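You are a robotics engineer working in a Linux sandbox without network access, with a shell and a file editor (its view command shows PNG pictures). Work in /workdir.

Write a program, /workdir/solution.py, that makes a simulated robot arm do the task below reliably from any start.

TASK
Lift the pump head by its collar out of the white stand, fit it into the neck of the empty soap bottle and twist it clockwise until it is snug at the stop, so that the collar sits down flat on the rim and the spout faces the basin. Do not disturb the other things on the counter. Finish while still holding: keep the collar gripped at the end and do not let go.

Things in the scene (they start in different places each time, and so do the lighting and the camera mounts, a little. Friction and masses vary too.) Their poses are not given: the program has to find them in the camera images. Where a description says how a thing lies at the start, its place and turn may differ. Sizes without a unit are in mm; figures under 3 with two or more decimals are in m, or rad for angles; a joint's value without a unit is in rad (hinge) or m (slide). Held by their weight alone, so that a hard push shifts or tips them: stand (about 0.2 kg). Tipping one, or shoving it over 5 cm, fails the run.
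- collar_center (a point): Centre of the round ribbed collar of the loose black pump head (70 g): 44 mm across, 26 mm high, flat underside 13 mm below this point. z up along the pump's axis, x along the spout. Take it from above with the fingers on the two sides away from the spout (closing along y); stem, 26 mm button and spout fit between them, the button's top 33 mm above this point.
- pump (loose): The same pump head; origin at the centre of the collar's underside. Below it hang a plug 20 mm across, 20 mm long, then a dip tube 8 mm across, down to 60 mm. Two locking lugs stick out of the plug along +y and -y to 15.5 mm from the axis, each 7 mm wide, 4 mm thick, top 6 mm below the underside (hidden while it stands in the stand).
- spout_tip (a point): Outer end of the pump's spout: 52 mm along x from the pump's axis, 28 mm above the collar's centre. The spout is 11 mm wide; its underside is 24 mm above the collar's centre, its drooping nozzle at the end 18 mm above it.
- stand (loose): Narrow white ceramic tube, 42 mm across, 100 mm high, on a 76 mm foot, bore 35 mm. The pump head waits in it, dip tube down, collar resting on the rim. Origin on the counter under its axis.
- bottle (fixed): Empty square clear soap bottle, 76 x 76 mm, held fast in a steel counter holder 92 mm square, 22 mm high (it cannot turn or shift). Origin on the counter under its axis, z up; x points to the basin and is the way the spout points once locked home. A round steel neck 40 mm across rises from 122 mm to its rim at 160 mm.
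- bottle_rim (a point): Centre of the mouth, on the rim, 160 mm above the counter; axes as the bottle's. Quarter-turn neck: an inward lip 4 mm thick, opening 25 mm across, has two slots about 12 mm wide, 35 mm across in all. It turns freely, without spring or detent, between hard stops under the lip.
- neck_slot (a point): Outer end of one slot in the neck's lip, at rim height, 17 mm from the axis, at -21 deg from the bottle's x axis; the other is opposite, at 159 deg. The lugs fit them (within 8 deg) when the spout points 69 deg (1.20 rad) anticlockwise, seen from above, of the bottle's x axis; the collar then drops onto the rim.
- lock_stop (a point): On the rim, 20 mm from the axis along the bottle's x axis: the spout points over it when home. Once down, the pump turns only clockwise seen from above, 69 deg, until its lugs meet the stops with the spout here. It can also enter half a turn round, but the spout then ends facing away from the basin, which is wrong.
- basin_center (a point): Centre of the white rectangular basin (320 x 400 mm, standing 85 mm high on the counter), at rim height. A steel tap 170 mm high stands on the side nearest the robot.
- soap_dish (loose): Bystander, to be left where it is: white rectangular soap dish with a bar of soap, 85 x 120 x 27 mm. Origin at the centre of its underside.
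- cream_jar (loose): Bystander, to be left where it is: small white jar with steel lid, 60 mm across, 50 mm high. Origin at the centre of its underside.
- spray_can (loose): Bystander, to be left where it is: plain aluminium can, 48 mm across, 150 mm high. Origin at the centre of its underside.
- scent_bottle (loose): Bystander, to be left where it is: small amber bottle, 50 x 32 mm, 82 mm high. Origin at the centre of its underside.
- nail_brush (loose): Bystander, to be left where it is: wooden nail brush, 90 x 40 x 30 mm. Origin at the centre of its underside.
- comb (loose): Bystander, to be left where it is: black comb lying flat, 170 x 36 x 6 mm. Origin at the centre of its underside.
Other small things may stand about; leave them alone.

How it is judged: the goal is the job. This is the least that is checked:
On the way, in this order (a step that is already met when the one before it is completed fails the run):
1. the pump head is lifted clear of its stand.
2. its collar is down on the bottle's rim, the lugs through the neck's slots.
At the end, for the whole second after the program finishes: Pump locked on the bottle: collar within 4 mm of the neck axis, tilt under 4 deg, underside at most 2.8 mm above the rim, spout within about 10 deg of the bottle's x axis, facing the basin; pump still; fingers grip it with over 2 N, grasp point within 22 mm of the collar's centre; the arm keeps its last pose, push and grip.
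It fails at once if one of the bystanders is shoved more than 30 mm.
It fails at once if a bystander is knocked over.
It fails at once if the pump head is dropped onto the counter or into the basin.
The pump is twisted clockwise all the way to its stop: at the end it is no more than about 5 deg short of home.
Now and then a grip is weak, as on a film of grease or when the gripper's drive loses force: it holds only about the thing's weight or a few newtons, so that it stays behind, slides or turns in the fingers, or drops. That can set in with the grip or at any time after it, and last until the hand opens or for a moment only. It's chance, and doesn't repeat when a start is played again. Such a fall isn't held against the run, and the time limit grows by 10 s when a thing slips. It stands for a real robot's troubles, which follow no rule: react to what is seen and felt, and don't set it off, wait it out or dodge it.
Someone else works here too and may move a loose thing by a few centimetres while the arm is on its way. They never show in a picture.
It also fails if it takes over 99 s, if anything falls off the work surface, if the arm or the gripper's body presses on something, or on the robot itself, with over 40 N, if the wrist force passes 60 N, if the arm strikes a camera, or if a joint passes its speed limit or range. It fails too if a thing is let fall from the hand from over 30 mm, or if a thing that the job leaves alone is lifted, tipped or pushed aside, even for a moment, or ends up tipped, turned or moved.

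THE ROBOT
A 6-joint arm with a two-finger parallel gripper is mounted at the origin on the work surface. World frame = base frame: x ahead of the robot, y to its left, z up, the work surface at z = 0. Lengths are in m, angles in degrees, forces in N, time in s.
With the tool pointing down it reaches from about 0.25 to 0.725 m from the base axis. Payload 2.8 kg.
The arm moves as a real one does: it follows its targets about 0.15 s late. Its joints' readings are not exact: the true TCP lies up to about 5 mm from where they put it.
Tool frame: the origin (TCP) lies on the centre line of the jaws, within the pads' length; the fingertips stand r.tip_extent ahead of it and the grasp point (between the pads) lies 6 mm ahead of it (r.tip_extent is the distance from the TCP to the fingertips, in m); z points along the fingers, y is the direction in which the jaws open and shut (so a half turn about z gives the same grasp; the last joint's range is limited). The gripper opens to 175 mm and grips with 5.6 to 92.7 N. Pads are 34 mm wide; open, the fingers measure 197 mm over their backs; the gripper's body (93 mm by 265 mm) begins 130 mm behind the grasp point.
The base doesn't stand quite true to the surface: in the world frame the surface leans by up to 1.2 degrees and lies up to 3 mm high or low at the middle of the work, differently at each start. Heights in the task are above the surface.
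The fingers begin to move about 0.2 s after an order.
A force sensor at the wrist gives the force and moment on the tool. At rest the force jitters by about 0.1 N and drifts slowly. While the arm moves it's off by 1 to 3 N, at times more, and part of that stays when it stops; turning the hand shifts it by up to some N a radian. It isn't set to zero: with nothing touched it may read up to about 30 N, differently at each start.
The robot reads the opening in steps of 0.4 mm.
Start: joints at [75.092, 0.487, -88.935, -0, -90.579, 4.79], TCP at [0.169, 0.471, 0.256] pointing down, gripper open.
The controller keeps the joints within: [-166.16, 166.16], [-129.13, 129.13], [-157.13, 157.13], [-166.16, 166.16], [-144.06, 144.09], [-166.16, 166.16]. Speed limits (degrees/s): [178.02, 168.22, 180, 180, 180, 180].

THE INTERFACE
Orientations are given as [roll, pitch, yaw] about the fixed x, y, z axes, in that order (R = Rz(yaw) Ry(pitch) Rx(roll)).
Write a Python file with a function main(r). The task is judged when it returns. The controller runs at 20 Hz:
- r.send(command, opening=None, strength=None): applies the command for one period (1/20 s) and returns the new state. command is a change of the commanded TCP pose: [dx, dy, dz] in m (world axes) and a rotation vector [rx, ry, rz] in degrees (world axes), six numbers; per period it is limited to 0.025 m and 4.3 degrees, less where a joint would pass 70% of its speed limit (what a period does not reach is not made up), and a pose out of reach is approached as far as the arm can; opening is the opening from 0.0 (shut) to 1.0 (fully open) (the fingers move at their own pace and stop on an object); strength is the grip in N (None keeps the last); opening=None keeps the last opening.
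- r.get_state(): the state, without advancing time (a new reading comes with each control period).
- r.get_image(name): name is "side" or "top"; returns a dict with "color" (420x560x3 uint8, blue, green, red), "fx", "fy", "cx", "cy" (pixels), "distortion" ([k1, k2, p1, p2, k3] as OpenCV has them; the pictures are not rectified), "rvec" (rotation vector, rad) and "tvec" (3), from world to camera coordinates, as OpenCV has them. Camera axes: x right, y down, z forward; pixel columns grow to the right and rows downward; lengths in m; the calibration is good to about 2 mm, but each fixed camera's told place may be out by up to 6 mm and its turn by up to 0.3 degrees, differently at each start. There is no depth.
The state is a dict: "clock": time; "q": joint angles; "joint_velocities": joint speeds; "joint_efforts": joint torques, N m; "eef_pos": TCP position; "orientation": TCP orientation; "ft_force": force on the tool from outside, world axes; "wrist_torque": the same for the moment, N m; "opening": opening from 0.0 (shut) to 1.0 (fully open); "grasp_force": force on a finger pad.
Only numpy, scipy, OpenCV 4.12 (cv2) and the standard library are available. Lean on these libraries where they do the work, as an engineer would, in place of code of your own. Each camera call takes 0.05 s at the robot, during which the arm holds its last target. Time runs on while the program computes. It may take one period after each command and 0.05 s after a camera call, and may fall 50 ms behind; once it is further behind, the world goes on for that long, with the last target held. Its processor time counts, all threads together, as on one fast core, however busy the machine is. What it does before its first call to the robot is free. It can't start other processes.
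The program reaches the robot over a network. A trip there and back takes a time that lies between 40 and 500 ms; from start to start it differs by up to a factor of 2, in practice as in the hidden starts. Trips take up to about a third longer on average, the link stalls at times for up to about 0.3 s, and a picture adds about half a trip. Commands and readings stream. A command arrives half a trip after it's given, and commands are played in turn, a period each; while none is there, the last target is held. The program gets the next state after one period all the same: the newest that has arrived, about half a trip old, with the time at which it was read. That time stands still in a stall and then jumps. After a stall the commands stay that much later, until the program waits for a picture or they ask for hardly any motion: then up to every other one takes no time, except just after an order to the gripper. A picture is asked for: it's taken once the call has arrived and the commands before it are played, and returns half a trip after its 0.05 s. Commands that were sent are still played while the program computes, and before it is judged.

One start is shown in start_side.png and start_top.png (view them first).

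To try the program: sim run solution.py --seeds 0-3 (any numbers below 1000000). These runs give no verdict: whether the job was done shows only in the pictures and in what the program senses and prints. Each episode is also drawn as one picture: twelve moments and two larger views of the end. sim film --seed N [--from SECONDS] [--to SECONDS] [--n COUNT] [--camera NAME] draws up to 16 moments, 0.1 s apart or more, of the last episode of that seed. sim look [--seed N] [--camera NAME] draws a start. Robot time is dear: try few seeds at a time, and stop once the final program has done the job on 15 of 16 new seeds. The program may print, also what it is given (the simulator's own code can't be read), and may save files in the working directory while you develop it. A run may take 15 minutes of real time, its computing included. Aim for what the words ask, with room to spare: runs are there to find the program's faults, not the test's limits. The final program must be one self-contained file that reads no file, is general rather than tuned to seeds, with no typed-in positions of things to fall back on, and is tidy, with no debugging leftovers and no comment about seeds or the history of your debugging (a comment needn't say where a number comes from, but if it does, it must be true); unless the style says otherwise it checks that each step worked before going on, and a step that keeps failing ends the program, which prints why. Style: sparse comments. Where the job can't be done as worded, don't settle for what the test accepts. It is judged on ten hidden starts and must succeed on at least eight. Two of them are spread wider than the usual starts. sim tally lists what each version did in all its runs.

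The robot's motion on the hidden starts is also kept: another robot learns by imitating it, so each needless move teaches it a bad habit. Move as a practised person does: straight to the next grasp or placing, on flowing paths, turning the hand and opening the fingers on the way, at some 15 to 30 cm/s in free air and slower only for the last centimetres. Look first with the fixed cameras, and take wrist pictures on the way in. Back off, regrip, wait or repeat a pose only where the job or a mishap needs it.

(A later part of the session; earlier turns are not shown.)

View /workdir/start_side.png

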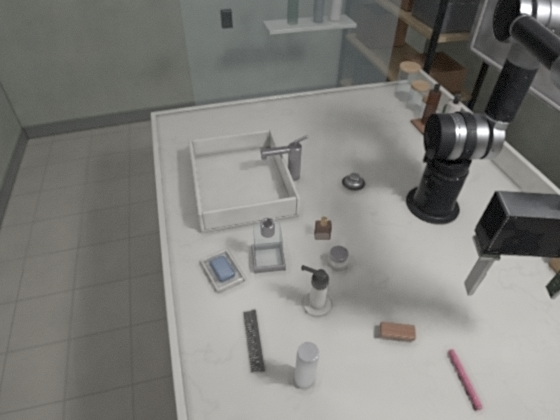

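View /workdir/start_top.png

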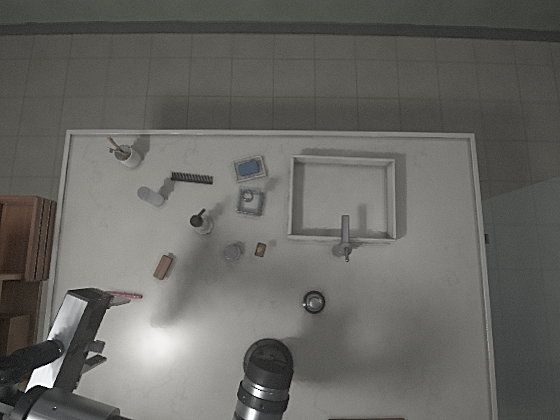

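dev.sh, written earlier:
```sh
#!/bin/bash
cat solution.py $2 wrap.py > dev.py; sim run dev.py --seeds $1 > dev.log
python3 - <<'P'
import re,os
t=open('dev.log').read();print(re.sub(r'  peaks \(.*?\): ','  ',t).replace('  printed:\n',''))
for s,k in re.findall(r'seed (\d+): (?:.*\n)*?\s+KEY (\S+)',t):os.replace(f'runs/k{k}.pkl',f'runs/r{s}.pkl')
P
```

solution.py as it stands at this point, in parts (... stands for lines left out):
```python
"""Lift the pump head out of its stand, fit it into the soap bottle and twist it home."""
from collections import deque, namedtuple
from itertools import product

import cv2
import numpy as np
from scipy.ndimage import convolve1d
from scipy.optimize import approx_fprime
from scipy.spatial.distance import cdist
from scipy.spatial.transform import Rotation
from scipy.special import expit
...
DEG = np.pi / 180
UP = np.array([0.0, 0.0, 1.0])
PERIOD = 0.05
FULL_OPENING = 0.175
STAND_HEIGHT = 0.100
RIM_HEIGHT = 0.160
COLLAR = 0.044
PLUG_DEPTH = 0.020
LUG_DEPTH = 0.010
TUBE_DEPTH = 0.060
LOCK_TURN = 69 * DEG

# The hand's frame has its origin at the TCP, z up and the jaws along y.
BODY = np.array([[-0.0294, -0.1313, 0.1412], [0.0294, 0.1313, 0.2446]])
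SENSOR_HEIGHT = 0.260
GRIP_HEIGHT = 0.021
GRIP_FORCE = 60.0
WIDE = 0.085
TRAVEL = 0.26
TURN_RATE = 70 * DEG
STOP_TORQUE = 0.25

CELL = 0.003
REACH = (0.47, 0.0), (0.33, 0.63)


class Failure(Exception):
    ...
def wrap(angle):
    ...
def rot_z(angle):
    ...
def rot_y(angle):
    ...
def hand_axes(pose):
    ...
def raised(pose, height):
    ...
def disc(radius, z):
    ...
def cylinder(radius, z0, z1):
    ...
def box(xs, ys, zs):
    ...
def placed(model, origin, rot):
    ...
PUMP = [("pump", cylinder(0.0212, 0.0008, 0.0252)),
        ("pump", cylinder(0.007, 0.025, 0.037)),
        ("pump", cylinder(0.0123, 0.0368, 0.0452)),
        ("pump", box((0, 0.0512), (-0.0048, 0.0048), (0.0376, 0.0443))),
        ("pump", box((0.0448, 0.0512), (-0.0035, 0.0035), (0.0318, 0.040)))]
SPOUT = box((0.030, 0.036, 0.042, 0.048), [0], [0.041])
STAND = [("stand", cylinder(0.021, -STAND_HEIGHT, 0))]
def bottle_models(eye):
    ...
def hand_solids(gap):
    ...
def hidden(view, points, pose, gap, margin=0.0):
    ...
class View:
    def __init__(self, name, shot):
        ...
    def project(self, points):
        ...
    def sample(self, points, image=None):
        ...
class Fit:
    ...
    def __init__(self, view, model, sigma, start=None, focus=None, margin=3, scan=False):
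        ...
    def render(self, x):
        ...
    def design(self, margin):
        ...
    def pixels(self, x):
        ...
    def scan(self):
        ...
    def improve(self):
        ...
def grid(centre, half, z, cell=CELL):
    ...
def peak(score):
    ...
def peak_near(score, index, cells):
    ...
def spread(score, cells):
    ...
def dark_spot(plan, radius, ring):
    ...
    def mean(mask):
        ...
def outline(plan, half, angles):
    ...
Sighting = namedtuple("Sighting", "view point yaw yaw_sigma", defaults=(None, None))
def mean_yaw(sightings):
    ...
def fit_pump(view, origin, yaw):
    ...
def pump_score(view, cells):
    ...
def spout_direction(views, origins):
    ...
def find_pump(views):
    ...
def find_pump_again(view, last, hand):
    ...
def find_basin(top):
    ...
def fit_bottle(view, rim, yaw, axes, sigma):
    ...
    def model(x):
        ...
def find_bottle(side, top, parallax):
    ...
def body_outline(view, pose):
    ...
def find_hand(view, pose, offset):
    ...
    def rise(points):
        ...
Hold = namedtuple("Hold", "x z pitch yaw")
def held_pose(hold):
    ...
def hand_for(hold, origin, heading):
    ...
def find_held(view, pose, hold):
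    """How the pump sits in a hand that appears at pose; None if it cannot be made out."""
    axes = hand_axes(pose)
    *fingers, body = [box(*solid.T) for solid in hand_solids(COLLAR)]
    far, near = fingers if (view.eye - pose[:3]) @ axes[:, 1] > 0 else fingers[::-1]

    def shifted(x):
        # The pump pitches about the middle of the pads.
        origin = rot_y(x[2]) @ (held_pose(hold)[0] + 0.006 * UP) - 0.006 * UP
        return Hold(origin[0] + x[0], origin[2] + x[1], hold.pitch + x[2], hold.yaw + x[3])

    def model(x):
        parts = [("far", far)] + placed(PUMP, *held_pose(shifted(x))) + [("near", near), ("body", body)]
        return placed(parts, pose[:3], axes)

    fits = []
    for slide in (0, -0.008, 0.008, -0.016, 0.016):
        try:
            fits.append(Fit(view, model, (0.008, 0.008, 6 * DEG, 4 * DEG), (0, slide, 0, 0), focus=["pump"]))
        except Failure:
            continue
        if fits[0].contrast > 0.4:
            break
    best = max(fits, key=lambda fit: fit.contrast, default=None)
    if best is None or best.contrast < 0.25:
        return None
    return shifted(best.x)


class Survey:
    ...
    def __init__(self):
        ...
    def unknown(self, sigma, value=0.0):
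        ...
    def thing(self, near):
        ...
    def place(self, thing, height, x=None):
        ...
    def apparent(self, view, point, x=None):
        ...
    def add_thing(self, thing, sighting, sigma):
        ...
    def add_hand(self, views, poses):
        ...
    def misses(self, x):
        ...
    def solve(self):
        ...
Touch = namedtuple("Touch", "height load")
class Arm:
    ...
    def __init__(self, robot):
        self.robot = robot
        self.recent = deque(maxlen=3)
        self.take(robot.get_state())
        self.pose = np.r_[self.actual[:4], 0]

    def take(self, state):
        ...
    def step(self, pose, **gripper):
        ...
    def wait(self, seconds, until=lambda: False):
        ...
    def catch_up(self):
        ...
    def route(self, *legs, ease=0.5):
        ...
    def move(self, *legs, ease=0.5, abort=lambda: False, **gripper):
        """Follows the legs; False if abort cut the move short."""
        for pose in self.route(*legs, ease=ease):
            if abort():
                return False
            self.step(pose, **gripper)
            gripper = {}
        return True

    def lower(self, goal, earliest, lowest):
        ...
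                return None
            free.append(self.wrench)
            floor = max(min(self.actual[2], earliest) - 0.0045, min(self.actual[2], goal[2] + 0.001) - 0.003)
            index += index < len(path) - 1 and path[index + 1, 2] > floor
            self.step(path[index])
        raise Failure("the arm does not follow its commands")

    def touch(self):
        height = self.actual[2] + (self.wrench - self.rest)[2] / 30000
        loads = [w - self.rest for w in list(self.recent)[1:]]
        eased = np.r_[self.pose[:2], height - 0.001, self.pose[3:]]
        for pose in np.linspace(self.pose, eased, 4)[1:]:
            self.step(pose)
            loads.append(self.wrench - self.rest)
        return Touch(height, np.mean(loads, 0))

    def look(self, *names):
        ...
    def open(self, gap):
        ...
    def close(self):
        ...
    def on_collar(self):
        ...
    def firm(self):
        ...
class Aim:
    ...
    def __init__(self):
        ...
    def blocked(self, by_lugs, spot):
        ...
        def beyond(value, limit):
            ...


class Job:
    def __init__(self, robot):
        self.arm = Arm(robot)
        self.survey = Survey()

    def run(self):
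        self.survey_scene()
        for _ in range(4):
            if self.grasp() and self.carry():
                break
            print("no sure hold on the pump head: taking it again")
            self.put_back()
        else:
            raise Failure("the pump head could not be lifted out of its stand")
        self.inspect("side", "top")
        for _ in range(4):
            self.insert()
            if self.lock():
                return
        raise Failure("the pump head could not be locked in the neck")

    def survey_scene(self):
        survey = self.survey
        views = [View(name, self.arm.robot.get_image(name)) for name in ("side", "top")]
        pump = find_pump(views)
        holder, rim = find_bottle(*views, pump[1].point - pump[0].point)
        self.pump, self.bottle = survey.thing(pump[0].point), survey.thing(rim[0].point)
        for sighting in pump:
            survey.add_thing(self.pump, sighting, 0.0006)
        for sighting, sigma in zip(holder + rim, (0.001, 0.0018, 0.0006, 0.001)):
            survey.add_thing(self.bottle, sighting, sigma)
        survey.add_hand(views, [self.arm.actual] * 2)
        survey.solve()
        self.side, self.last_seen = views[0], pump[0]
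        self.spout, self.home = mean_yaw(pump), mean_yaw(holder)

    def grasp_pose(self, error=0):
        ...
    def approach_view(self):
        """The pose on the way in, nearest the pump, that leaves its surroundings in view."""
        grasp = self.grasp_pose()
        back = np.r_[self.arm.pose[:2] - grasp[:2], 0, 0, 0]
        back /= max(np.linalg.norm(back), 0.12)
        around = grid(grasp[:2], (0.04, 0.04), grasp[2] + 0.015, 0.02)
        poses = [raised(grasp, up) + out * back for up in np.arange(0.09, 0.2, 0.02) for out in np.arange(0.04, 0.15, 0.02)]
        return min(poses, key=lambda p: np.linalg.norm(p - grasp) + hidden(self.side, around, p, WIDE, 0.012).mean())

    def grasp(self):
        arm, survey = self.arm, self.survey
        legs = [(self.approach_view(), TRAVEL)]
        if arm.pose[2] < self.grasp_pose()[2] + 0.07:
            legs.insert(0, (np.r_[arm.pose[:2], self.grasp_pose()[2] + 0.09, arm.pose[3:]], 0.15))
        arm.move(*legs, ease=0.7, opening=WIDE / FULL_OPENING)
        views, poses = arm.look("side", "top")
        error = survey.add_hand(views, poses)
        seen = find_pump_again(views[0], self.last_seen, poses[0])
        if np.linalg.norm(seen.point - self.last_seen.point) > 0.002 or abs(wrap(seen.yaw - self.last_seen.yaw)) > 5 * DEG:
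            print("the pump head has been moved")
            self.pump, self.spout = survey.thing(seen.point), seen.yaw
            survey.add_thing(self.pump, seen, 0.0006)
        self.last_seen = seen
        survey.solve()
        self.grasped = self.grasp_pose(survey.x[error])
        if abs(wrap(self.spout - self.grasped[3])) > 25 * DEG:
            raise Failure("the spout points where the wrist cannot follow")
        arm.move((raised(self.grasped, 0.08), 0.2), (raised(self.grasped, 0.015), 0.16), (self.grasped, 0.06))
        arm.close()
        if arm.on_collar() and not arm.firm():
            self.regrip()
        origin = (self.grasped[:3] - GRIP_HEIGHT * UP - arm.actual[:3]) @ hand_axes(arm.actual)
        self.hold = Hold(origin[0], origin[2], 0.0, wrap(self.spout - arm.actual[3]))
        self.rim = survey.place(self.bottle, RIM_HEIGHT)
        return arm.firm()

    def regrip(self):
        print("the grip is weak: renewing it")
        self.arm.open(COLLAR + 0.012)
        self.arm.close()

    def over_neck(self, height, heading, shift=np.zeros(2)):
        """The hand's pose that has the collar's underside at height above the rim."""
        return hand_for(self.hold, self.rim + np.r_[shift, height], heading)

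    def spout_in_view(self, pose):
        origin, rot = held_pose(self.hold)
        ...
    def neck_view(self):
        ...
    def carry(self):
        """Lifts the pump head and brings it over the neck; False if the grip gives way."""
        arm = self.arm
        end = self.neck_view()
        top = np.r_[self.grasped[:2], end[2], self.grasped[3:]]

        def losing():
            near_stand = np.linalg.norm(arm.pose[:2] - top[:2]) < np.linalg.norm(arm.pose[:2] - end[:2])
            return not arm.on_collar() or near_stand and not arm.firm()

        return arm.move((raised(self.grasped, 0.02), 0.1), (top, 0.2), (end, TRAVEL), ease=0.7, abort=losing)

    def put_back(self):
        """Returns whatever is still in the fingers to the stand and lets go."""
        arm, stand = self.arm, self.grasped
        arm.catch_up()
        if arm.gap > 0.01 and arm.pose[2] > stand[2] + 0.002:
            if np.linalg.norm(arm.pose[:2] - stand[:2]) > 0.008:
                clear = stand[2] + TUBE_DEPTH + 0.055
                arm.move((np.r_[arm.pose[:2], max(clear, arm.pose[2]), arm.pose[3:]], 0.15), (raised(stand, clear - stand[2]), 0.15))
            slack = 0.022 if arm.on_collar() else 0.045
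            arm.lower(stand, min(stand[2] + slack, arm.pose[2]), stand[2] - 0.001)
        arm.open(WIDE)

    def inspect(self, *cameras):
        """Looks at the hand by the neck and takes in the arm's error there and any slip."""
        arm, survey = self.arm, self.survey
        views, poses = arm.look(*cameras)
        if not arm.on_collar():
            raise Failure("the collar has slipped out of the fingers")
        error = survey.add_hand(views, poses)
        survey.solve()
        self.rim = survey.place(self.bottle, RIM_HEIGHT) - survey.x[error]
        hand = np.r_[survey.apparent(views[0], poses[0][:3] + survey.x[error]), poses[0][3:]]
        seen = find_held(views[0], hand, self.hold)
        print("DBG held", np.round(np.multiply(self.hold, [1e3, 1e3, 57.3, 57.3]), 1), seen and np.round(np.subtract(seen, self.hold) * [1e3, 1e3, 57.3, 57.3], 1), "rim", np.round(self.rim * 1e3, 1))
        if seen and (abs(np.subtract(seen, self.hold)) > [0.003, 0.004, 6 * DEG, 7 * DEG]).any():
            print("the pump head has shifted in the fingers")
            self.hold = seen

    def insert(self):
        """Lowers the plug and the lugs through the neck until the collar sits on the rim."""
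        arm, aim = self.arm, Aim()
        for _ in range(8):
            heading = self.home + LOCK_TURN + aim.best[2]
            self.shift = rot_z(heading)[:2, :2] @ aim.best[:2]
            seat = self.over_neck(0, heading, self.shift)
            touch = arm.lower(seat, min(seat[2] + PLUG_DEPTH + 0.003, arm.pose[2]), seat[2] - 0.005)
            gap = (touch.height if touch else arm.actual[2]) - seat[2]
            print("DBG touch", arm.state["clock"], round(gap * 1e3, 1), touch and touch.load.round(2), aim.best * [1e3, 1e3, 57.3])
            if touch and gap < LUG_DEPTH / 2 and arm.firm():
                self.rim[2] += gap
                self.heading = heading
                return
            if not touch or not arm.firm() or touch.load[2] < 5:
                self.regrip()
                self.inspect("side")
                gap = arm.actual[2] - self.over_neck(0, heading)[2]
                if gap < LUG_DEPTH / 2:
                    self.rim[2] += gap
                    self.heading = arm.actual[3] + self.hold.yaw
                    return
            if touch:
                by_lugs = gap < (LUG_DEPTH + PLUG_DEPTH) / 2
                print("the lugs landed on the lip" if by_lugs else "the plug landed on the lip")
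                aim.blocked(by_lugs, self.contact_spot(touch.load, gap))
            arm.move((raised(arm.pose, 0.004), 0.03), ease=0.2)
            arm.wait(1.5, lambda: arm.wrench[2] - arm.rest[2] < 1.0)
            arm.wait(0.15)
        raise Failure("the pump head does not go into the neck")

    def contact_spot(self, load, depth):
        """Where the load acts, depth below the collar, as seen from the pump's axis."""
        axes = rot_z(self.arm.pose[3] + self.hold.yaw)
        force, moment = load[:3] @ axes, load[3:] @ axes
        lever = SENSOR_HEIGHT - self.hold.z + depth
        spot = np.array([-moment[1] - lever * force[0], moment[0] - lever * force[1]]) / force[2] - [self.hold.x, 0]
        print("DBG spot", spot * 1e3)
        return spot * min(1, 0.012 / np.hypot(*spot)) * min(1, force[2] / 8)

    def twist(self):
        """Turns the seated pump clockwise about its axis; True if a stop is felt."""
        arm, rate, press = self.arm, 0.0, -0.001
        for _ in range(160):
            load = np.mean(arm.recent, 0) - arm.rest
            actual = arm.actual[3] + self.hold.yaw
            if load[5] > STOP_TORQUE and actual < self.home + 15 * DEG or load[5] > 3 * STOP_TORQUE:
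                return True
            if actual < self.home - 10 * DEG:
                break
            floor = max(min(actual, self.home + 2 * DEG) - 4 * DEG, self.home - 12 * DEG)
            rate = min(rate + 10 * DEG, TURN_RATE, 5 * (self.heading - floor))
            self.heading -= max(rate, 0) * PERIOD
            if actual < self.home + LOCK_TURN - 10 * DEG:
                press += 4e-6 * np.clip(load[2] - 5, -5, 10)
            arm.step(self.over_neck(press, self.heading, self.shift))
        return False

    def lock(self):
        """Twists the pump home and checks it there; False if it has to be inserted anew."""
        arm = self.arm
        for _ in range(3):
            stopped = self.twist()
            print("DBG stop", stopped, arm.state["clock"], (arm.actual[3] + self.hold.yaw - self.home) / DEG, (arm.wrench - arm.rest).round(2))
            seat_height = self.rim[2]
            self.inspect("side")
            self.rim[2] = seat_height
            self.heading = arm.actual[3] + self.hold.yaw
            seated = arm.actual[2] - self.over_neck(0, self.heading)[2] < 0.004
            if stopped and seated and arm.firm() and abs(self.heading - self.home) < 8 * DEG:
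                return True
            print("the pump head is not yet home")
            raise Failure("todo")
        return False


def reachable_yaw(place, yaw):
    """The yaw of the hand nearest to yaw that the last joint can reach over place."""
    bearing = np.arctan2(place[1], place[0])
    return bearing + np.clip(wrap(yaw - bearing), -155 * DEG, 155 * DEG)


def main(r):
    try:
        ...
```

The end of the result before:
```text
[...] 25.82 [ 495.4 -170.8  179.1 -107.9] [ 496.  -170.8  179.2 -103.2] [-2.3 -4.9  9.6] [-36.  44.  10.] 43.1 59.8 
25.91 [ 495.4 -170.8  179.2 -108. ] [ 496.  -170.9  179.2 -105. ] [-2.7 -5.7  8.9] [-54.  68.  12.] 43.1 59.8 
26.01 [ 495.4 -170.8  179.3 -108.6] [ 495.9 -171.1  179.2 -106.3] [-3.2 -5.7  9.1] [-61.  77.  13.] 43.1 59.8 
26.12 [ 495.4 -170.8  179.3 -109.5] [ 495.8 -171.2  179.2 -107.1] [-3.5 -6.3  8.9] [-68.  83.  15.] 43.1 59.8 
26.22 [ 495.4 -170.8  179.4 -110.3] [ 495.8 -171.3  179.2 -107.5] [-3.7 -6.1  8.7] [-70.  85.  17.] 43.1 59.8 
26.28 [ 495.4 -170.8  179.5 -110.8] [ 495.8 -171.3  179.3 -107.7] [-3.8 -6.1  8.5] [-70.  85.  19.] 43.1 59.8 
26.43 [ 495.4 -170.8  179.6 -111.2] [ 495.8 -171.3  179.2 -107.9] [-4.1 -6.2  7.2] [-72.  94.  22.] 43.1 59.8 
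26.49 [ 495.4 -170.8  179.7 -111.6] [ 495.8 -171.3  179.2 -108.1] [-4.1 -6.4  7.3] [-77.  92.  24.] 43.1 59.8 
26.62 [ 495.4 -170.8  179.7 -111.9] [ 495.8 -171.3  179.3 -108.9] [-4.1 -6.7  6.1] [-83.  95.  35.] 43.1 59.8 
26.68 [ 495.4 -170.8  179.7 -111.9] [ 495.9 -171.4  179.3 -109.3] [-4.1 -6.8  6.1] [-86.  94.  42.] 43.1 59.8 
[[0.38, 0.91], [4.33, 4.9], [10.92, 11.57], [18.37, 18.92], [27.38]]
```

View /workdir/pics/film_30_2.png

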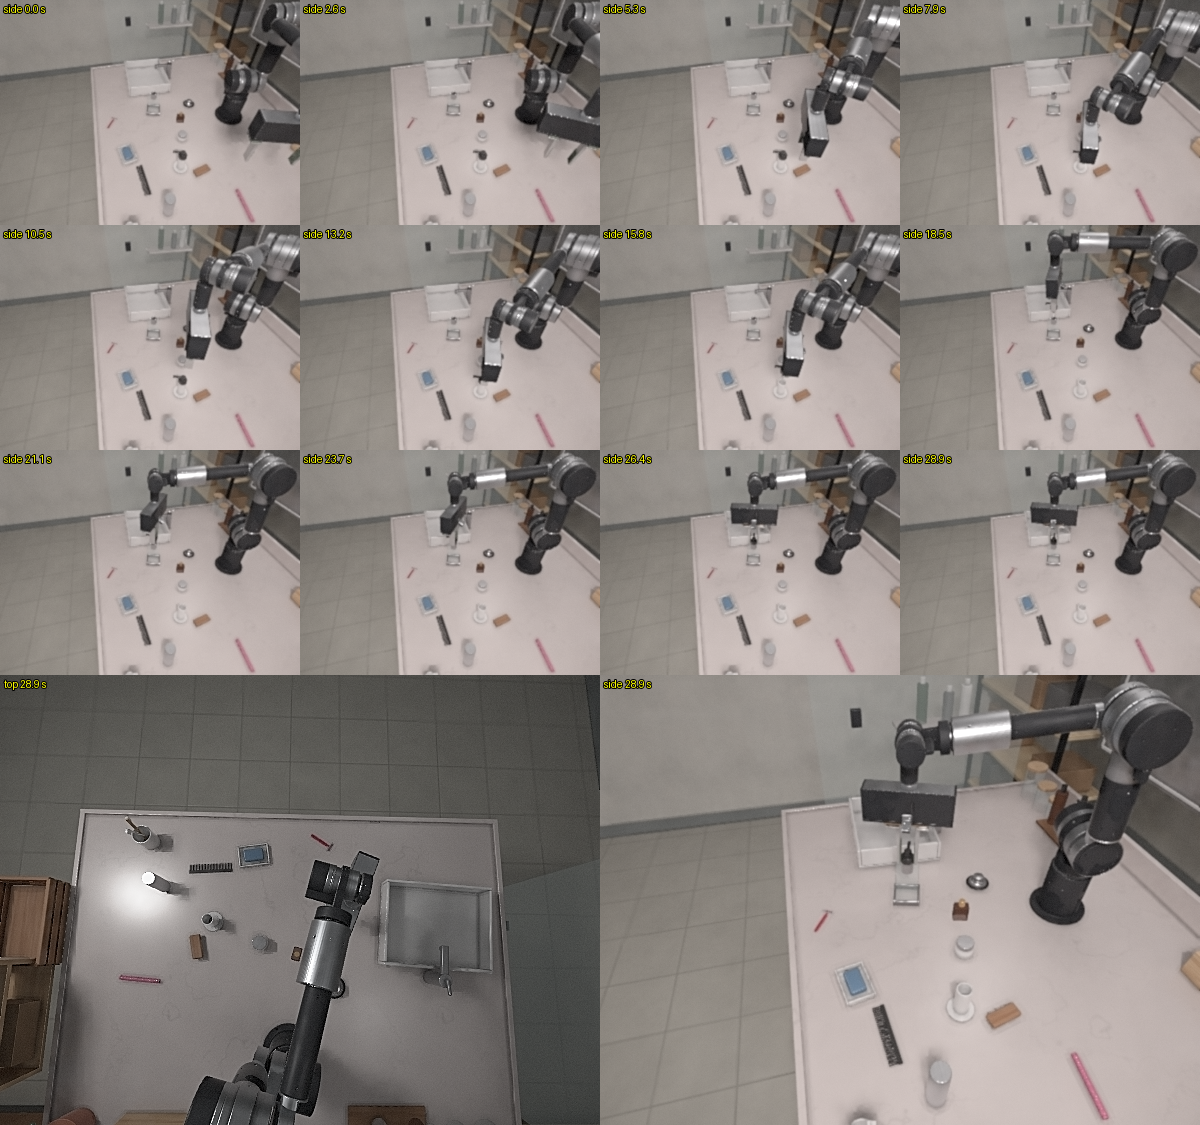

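```bash
cd /workdir; python3 - <<'E'
s=open('solution.py').read()
def rep(a,b):
    global s
    assert a in s,a
    s=s.replace(a,b)
def cut(a,b,new):
    global s
    i=s.index(a);j=s.index(b,i);s=s[:i]+new+s[j:]
rep("STOP_TORQUE = 0.25","STOP_TORQUE = 0.45")
rep("WIDE = 0.085\n","WIDE = 0.085\nAJAR = 0.058\n")
rep('''        self.pose = np.r_[self.actual[:4], 0]
''','''        self.pose = np.r_[self.actual[:4], 0]
        self.lag = 0.7
''')
cut("        for pose in self.route(*legs, ease=ease):","    def touch(self)",'''        path, lags = self.route(*legs, ease=ease), []
        for index, pose in enumerate(path):
            if abort():
                return False
            self.step(pose, **gripper)
            gripper = {}
            if np.linalg.norm(self.actual[:3] - path[0, :3]) > 0.02:
                lags.append(index - np.linalg.norm(path[:, :3] - self.actual[:3], axis=1).argmin())
        if len(lags) > 5:
            self.lag = np.clip(np.median(lags) * PERIOD, 0.3, 1.0)
        return True

    def lower(self, goal, earliest, lowest):
        """Moves over goal and down until something is felt, at the soonest at height earliest.

        The command never runs far ahead of the late readings, which bounds the force.
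        Returns the Touch, or None on reaching the height lowest.
        """
        def at(height):
            return np.r_[goal[:2], height, goal[3:]]

        path = self.route((at(max(earliest, self.pose[2] - 0.008)), 0.05), (at(earliest), 0.12),
                          (at(min(earliest, goal[2] + 0.002)), 0.0038 / self.lag), (at(lowest), 0.0026 / self.lag), ease=0.4)
        free = deque([np.mean(self.recent, 0)] * 10, maxlen=10)
        index = 0
        for _ in range(len(path) + 200):
            self.rest = np.mean(list(free)[:6], 0)
            threshold = 2.0 if self.actual[2] < earliest + 0.002 else 6.0
            if min(w[2] for w in list(self.recent)[1:]) - self.rest[2] > threshold:
                return self.touch()
            if self.actual[2] < lowest + 0.0012:
                return None
            free.append(self.wrench)
            if index < len(path) - 1 and path[index + 1, 2] > min(self.actual[2], earliest) - 0.005:
                index += 1
            self.step(path[index])
        raise Failure("the arm does not follow its commands")

''')
rep("height - 0.001, self.pose[3:]]","height - 0.0003, self.pose[3:]]")
rep('''    fits = []
    for slide in (0, -0.008, 0.008, -0.016, 0.016):
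        try:
            fits.append(Fit(view, model, (0.008, 0.008, 6 * DEG, 4 * DEG), (0, slide, 0, 0), focus=["pump"]))
        except Failure:
            continue
        if fits[0].contrast > 0.4:
            break
    best = max(fits, key=lambda fit: fit.contrast, default=None)
    if best is None or best.contrast < 0.25:
        return None
    return shifted(best.x)
''','''    def darkness(x):
        """How much darker the spout would be than what lies beside it."""
        origin, rot = held_pose(shifted(x))
        spout = (SPOUT @ rot.T + origin) @ axes.T + pose[:3]
        if hidden(view, spout[1:], pose, COLLAR).any():
            return 0
        across = np.cross(spout[-1] - spout[0], spout[0] - view.eye)
        across *= 0.010 / np.linalg.norm(across)
        shade = view.sample(np.array([spout, spout + across, spout - across]))
        return (shade[1:].mean(0) - shade[0])[1:].min()

    slips = [(0, 0, 0, 0)] + [(0, z, pitch * DEG, yaw * DEG) for z, pitch, yaw in chain(
        product(np.arange(-0.020, 0.025, 0.003), (-24, -12, 0, 12, 24), [0]), product([0], [0], range(-10, 55, 5)))]
    scores = [darkness(x) * (1 - 8 * abs(x[1]) - 0.6 * abs(x[2]) - 0.2 * abs(x[3])) for x in slips]
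    if max(scores) < 0.1:
        return None
    if scores[0] < 0.5 * max(scores):
        hold = shifted(slips[np.argmax(scores)])
    fit = Fit(view, model, (0.008, 0.008, 6 * DEG, 4 * DEG), focus=["pump"])
    return shifted(fit.x) if fit.contrast > 0.25 else None
''')
rep("import product","import chain, product")
cut("    def run(self):","    def survey_scene",'''    def run(self):
        self.survey_scene()
        self.pick()
        error = self.inspect("side", "top")
        self.rim = self.survey.place(self.bottle, RIM_HEIGHT) - error
        for _ in range(3):
            self.insert()
            if self.lock():
                return
        raise Failure("the pump head could not be locked in the neck")

''')
rep('''        self.survey = Survey()

    def run''','''        self.survey = Survey()
        self.start = self.arm.pose

    def run''')
rep('''        back = np.r_[self.arm.pose[:2] - grasp[:2], 0, 0, 0]
        back /= max(np.linalg.norm(back), 0.12)''','''        back = np.r_[self.start[:2] - grasp[:2], 0, 0, 0]
        back /= max(np.linalg.norm(back), 0.12)''')
rep('''    def grasp(self):
''','''    def pick(self):
        """Takes the pump head out of its stand and brings it over the neck."""
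        arm = self.arm
        self.reach()
        for _ in range(5):
            if self.grip() and self.carry():
                return
            print("no sure hold on the pump head: taking it again")
            self.put_back()
            if arm.on_collar():
                arm.open(AJAR)
                arm.move((self.grasped, 0.05), ease=0.2)
            else:
                arm.open(WIDE)
                self.reach()
        raise Failure("the pump head could not be lifted out of its stand")

    def reach(self):
''')
cut("        arm.close()\n        if arm.on_collar() and not arm.firm():","    def over_neck",'''        self.rim = survey.place(self.bottle, RIM_HEIGHT)

    def grip(self):
        arm = self.arm
        arm.close()
        origin = (self.grasped[:3] - GRIP_HEIGHT * UP - arm.actual[:3]) @ hand_axes(arm.actual)
        self.hold = Hold(origin[0], origin[2], 0.0, wrap(self.spout - arm.actual[3]))
        return arm.firm()

''')
cut("            near_stand = ","        return arm.move((raised(self.grasped, 0.02)",'''            over_stand = np.linalg.norm(arm.pose[:2] - top[:2]) < 0.005
            return not (arm.firm() if over_stand else arm.on_collar())

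''')
cut("    def put_back","    def contact_spot",'''    def put_back(self):
        """Sets whatever is still in the fingers down in the stand."""
        arm, stand = self.arm, self.grasped
        arm.catch_up()
        if arm.gap > 0.01 and arm.pose[2] > stand[2] + 0.002:
            if np.linalg.norm(arm.pose[:2] - stand[:2]) > 0.008:
                clear = stand[2] + TUBE_DEPTH + 0.055
                arm.move((np.r_[arm.pose[:2], max(clear, arm.pose[2]), arm.pose[3:]], 0.15), (raised(stand, clear - stand[2]), 0.15))
            arm.lower(stand, min(stand[2] + 0.045, arm.pose[2]), stand[2] - 0.002)

    def inspect(self, *cameras):
        """Looks at how the pump sits in the hand; returns the arm's error at this pose."""
        arm, survey = self.arm, self.survey
        views, poses = arm.look(*cameras)
        if not arm.on_collar():
            raise Failure("the collar has slipped out of the fingers")
        error = survey.add_hand(views, poses)
        survey.solve()
        hand = np.r_[survey.apparent(views[0], poses[0][:3] + survey.x[error]), poses[0][3:]]
        seen = find_held(views[0], hand, self.hold)
        self.pump_seen = seen is not None
        print("DBG held", np.round(np.multiply(self.hold, [1e3, 1e3, 57.3, 57.3]), 1), seen and np.round(np.subtract(seen, self.hold) * [1e3, 1e3, 57.3, 57.3], 1), 'err', (survey.x[error] * 1e3).round(1))
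        if seen and (abs(np.subtract(seen, self.hold)) > [0.004, 0.004, 6 * DEG, 6 * DEG]).any():
            print("the pump head has shifted in the fingers")
            self.hold = seen
        return survey.x[error]

    def clearance(self, hand_height):
        """How far the collar is above the rim with the hand at that height."""
        return hand_height - self.over_neck(0, self.home)[2]

    def heading(self):
        return self.arm.actual[3] + self.hold.yaw

    def retake(self, height, heading):
        """Takes a fresh, square grip on the pump head while it stands in the neck."""
        print("the grip is weak: renewing it")
        self.arm.open(AJAR)
        self.hold = Hold(0.0, -GRIP_HEIGHT, 0.0, 0.0)
        self.arm.move((self.over_neck(height, heading, self.shift), 0.05), ease=0.3)
        self.arm.close()

    def insert(self):
        """Lowers the plug and the lugs through the neck until the collar sits on the rim."""
        arm, aim = self.arm, Aim()
        for _ in range(8):
            heading = self.home + LOCK_TURN + aim.best[2]
            self.shift = rot_z(heading)[:2, :2] @ aim.best[:2]
            seat = self.over_neck(0, heading, self.shift)
            touch = arm.lower(seat, min(seat[2] + PLUG_DEPTH + 0.002, arm.pose[2]), seat[2] - 0.006)
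            if touch is None:
                # A grip too weak to push with lets the hand slide down over the collar.
                self.inspect("side")
                self.retake(max(self.clearance(arm.actual[2]), 0) if self.pump_seen else LUG_DEPTH, heading)
                self.inspect("side")
            else:
                height = self.clearance(touch.height)
                print("DBG touch", arm.state["clock"], arm.lag, round(height * 1e3, 1), touch.load.round(2), aim.best * [1e3, 1e3, 57.3])
                if height < LUG_DEPTH / 2:
                    self.rim[2] += height
                    if not arm.firm():
                        self.retake(0, heading)
                    return
                by_lugs = height < (LUG_DEPTH + PLUG_DEPTH) / 2
                print("the lugs landed on the lip" if by_lugs else "the plug landed on the lip")
                aim.blocked(by_lugs, self.contact_spot(touch.load, height))
            arm.move((raised(arm.pose, 0.004), 0.03), ease=0.2)
            arm.catch_up()
            if touch and (touch.load[2] < 5 or not arm.firm()):
                self.inspect("side")
        raise Failure("the pump head does not go into the neck")

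''')
cut("    def twist","def reachable_yaw",'''    def twist(self):
        """Turns the seated pump clockwise about its axis; True if a stop is felt."""
        arm, rate, height = self.arm, 0.0, -0.0003
        entry = target = arm.pose[3] + self.hold.yaw
        for _ in range(160):
            load = np.mean(arm.recent, 0) - arm.rest
            if load[5] > STOP_TORQUE * (1 if self.heading() < self.home + 10 * DEG else 2):
                return True
            if self.heading() < self.home - 12 * DEG:
                break
            # The wrist is soft: it presses on the stop when told to go some degrees beyond.
            limit = min(self.heading(), self.home + 2 * DEG) - 8 * DEG
            rate = np.clip(5 * (target - limit), 0, min(rate + 10 * DEG, TURN_RATE))
            target -= rate * PERIOD
            if self.heading() < entry - 5 * DEG:
                height += 3e-6 * np.clip(load[2] - 10, -10, 10)
            arm.step(self.over_neck(height, target, self.shift))
        return False

    def lock(self):
        """Twists the pump home and checks it there; False if it has to be inserted anew."""
        arm = self.arm
        for _ in range(3):
            stopped = self.twist()
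            print("DBG stop", stopped, arm.state["clock"], (self.heading() - self.home) / DEG, (arm.wrench - arm.rest).round(2))
            self.inspect("side")
            print("DBG end", (self.heading() - self.home) / DEG, (arm.wrench - arm.rest).round(2), self.clearance(arm.actual[2]))
            if self.clearance(arm.actual[2]) > LUG_DEPTH / 2 or stopped and self.heading() > self.home + 12 * DEG:
                print("the lugs are not under the lip")
                arm.move((self.over_neck(max(self.clearance(arm.actual[2]), 0) + 0.001, self.home + LOCK_TURN, self.shift), 0.05))
                arm.catch_up()
                return False
            if stopped and arm.firm():
                return True
            self.retake(0, max(self.heading(), self.home))
        raise Failure("no stop is felt when twisting")


''')
open('solution.py','w').write(s)
E
./dev.sh 4-9
```

```text
seed 4: ran (23.96 s, 0.97 s of it while the program computed)
  {'wrist_N': 27.81, 'joint_speed': 0.39}
    DBG held [ -0.5 -21.8   0.   -0. ] [-1.   0.2  0.4 -0.4] err [ 0.1  0.4 -0.4]
    DBG touch 19.4417 0.65 1.1 [-1.23  0.8   6.91  0.12  0.38 -0.01] [0. 0. 0.]
    DBG stop True 21.3667 -1.0144344980064954 [-1.06 -1.21 14.58 -0.5   0.77  0.75]
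    DBG held [ -0.5 -21.8   0.   -0. ] [ 1.4 -0.3 -2.2 -1. ] err [ 0.2  0.3 -0.8]
    DBG end -6.024018687179466 [-2.45 -2.42 14.2  -0.72  1.22  1.63] -0.00033075174822994047
    the pump head is locked on the bottle
    KEY 0.5078
seed 5: ran (24.9 s, 0.88 s of it while the program computed)
  {'wrist_N': 26.08, 'joint_speed': 0.39}
    DBG held [ -0.3 -21.7   0.    0. ] [-1.   3.1  0.5 -0.6] err [0.1 0.3 0.1]
    DBG touch 20.125 0.75 -2.1 [-0.97 -1.54  6.58 -0.29  0.31  0.02] [0. 0. 0.]
    DBG stop True 22.2 -2.754370388087131 [-5.31 -8.59 20.45 -1.96  1.57  0.7 ]
    DBG held [ -0.3 -21.7   0.    0. ] [ 4.1  0.3 -3.5  0.6] err [ 0.6  0.3 -0.3]
    the pump head has shifted in the fingers
    DBG end -6.961411874547216 [-5.1  -8.94 19.96 -2.05  1.35  1.53] -0.00013247537222743633
    the pump head is locked on the bottle
    KEY 0.5262
seed 6: ran (21.56 s, 0.9 s of it while the program computed)
  {'wrist_N': 27.15, 'joint_speed': 0.39}
    DBG held [ -0.4 -21.8   0.   -0. ] [-0.6  0.7  0.2  1. ] err [0.7 0.1 0.4]
    DBG touch 17.3083 0.5 -0.1 [-1.26  0.6   8.53  0.02  0.41 -0.02] [0. 0. 0.]
    DBG stop True 19.2167 -2.523305639657393 [-4.19 -8.48 15.27 -2.29  1.17  0.6 ]
    DBG held [ -0.4 -21.8   0.   -0. ] [-0.   0.  -2.1  1.2] err [ 0.2 -0.2 -0.1]
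    DBG end -6.5092503743238455 [-2.83 -8.   14.56 -2.14  0.86  1.25] -0.00013158273074095894
    the pump head is locked on the bottle
    KEY 0.5155
seed 7: ran (25.73 s, 0.81 s of it while the program computed)
  {'wrist_N': 27.53, 'joint_speed': 0.39}
    DBG held [ -0.1 -21.8   0.   -0. ] [ 2.6  0.9 -2.   2.6] err [0.4 0.8 0. ]
    DBG touch 14.6 0.65 17.9 [-1.57  0.03  7.99  0.08  0.39  0.01] [0. 0. 0.]
    the plug landed on the lip
    DBG spot [ 8.04511914 11.06937839]
    DBG touch 21.15 0.65 -2.0 [-1.47  0.42  7.77  0.01  0.42 -0.  ] [-1.50387914 -2.18380736 -0.57810742]
    DBG stop True 23.3167 -5.051776434847157 [-0.25  5.53 16.47  1.85  0.13  0.58]
    DBG held [ -0.1 -21.8   0.   -0. ] [-1.5  1.9  0.7 -0.3] err [ 1.2 -0.1 -0.4]
    DBG end -10.117460827221931 [ 0.38  6.17 14.2   2.05 -0.06  1.71] -0.0001506650921682673
    the pump head is locked on the bottle
    KEY 0.5127
seed 8: ran (24.81 s, 0.94 s of it while the program computed)
  {'wrist_N': 27.41, 'joint_speed': 0.39}
    DBG held [ -0.4 -21.8   0.   -0. ] [-2.6  1.9  3.3 -0.1] err [-0.2  0.6 -0.4]
    DBG touch 20.1167 0.7000000000000001 -2.1 [-1.33  0.75  6.08  0.1   0.38 -0.01] [0. 0. 0.]
    DBG stop True 22.1333 -2.0622066134412345 [ -4.05 -10.6   13.69  -2.94   1.28   0.74]
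    DBG held [ -0.4 -21.8   0.   -0. ] [ 0.3 -0.3 -1.9 -0.6] err [ 0.2  0.1 -0.4]
    DBG end -6.43203267159762 [ -3.59 -11.27  13.58  -3.13   1.16   1.54] -0.00016359928950840374
    the pump head is locked on the bottle
    KEY 0.5259
seed 9: ran (24.07 s, 0.88 s of it while the program computed)
  {'wrist_N': 22.97, 'joint_speed': 0.39}
    DBG held [ -0.4 -21.8   0.    0. ] [ 0.9 -1.   0.1  2.5] err [-0.1  0.7 -0.2]
    DBG touch 18.925 0.7000000000000001 0.4 [-0.79  0.39  5.06 -0.    0.23 -0.02] [0. 0. 0.]
    DBG stop True 21.3667 -5.4851750249977425 [ 0.05  5.98 21.42  1.31  0.21  0.47]
    DBG held [ -0.4 -21.8   0.    0. ] [ 2.2  0.4 -5.9  4.5] err [ 0.2  0.2 -0.2]
    DBG end -11.721116241305854 [ 1.79  6.65 17.37  1.53 -0.28  1.91] -0.00013260746913726362
    the pump head is locked on the bottle
    KEY 0.5409
seed 4 drawn, picture: /workdir/pics/film_36_4.png
seed 5 drawn, picture: /workdir/pics/film_36_5.png
seed 6 drawn, picture: /workdir/pics/film_36_6.png
seed 7 drawn, picture: /workdir/pics/film_36_7.png
seed 8 drawn, picture: /workdir/pics/film_36_8.png
seed 9 drawn, picture: /workdir/pics/film_36_9.png
6 run
```

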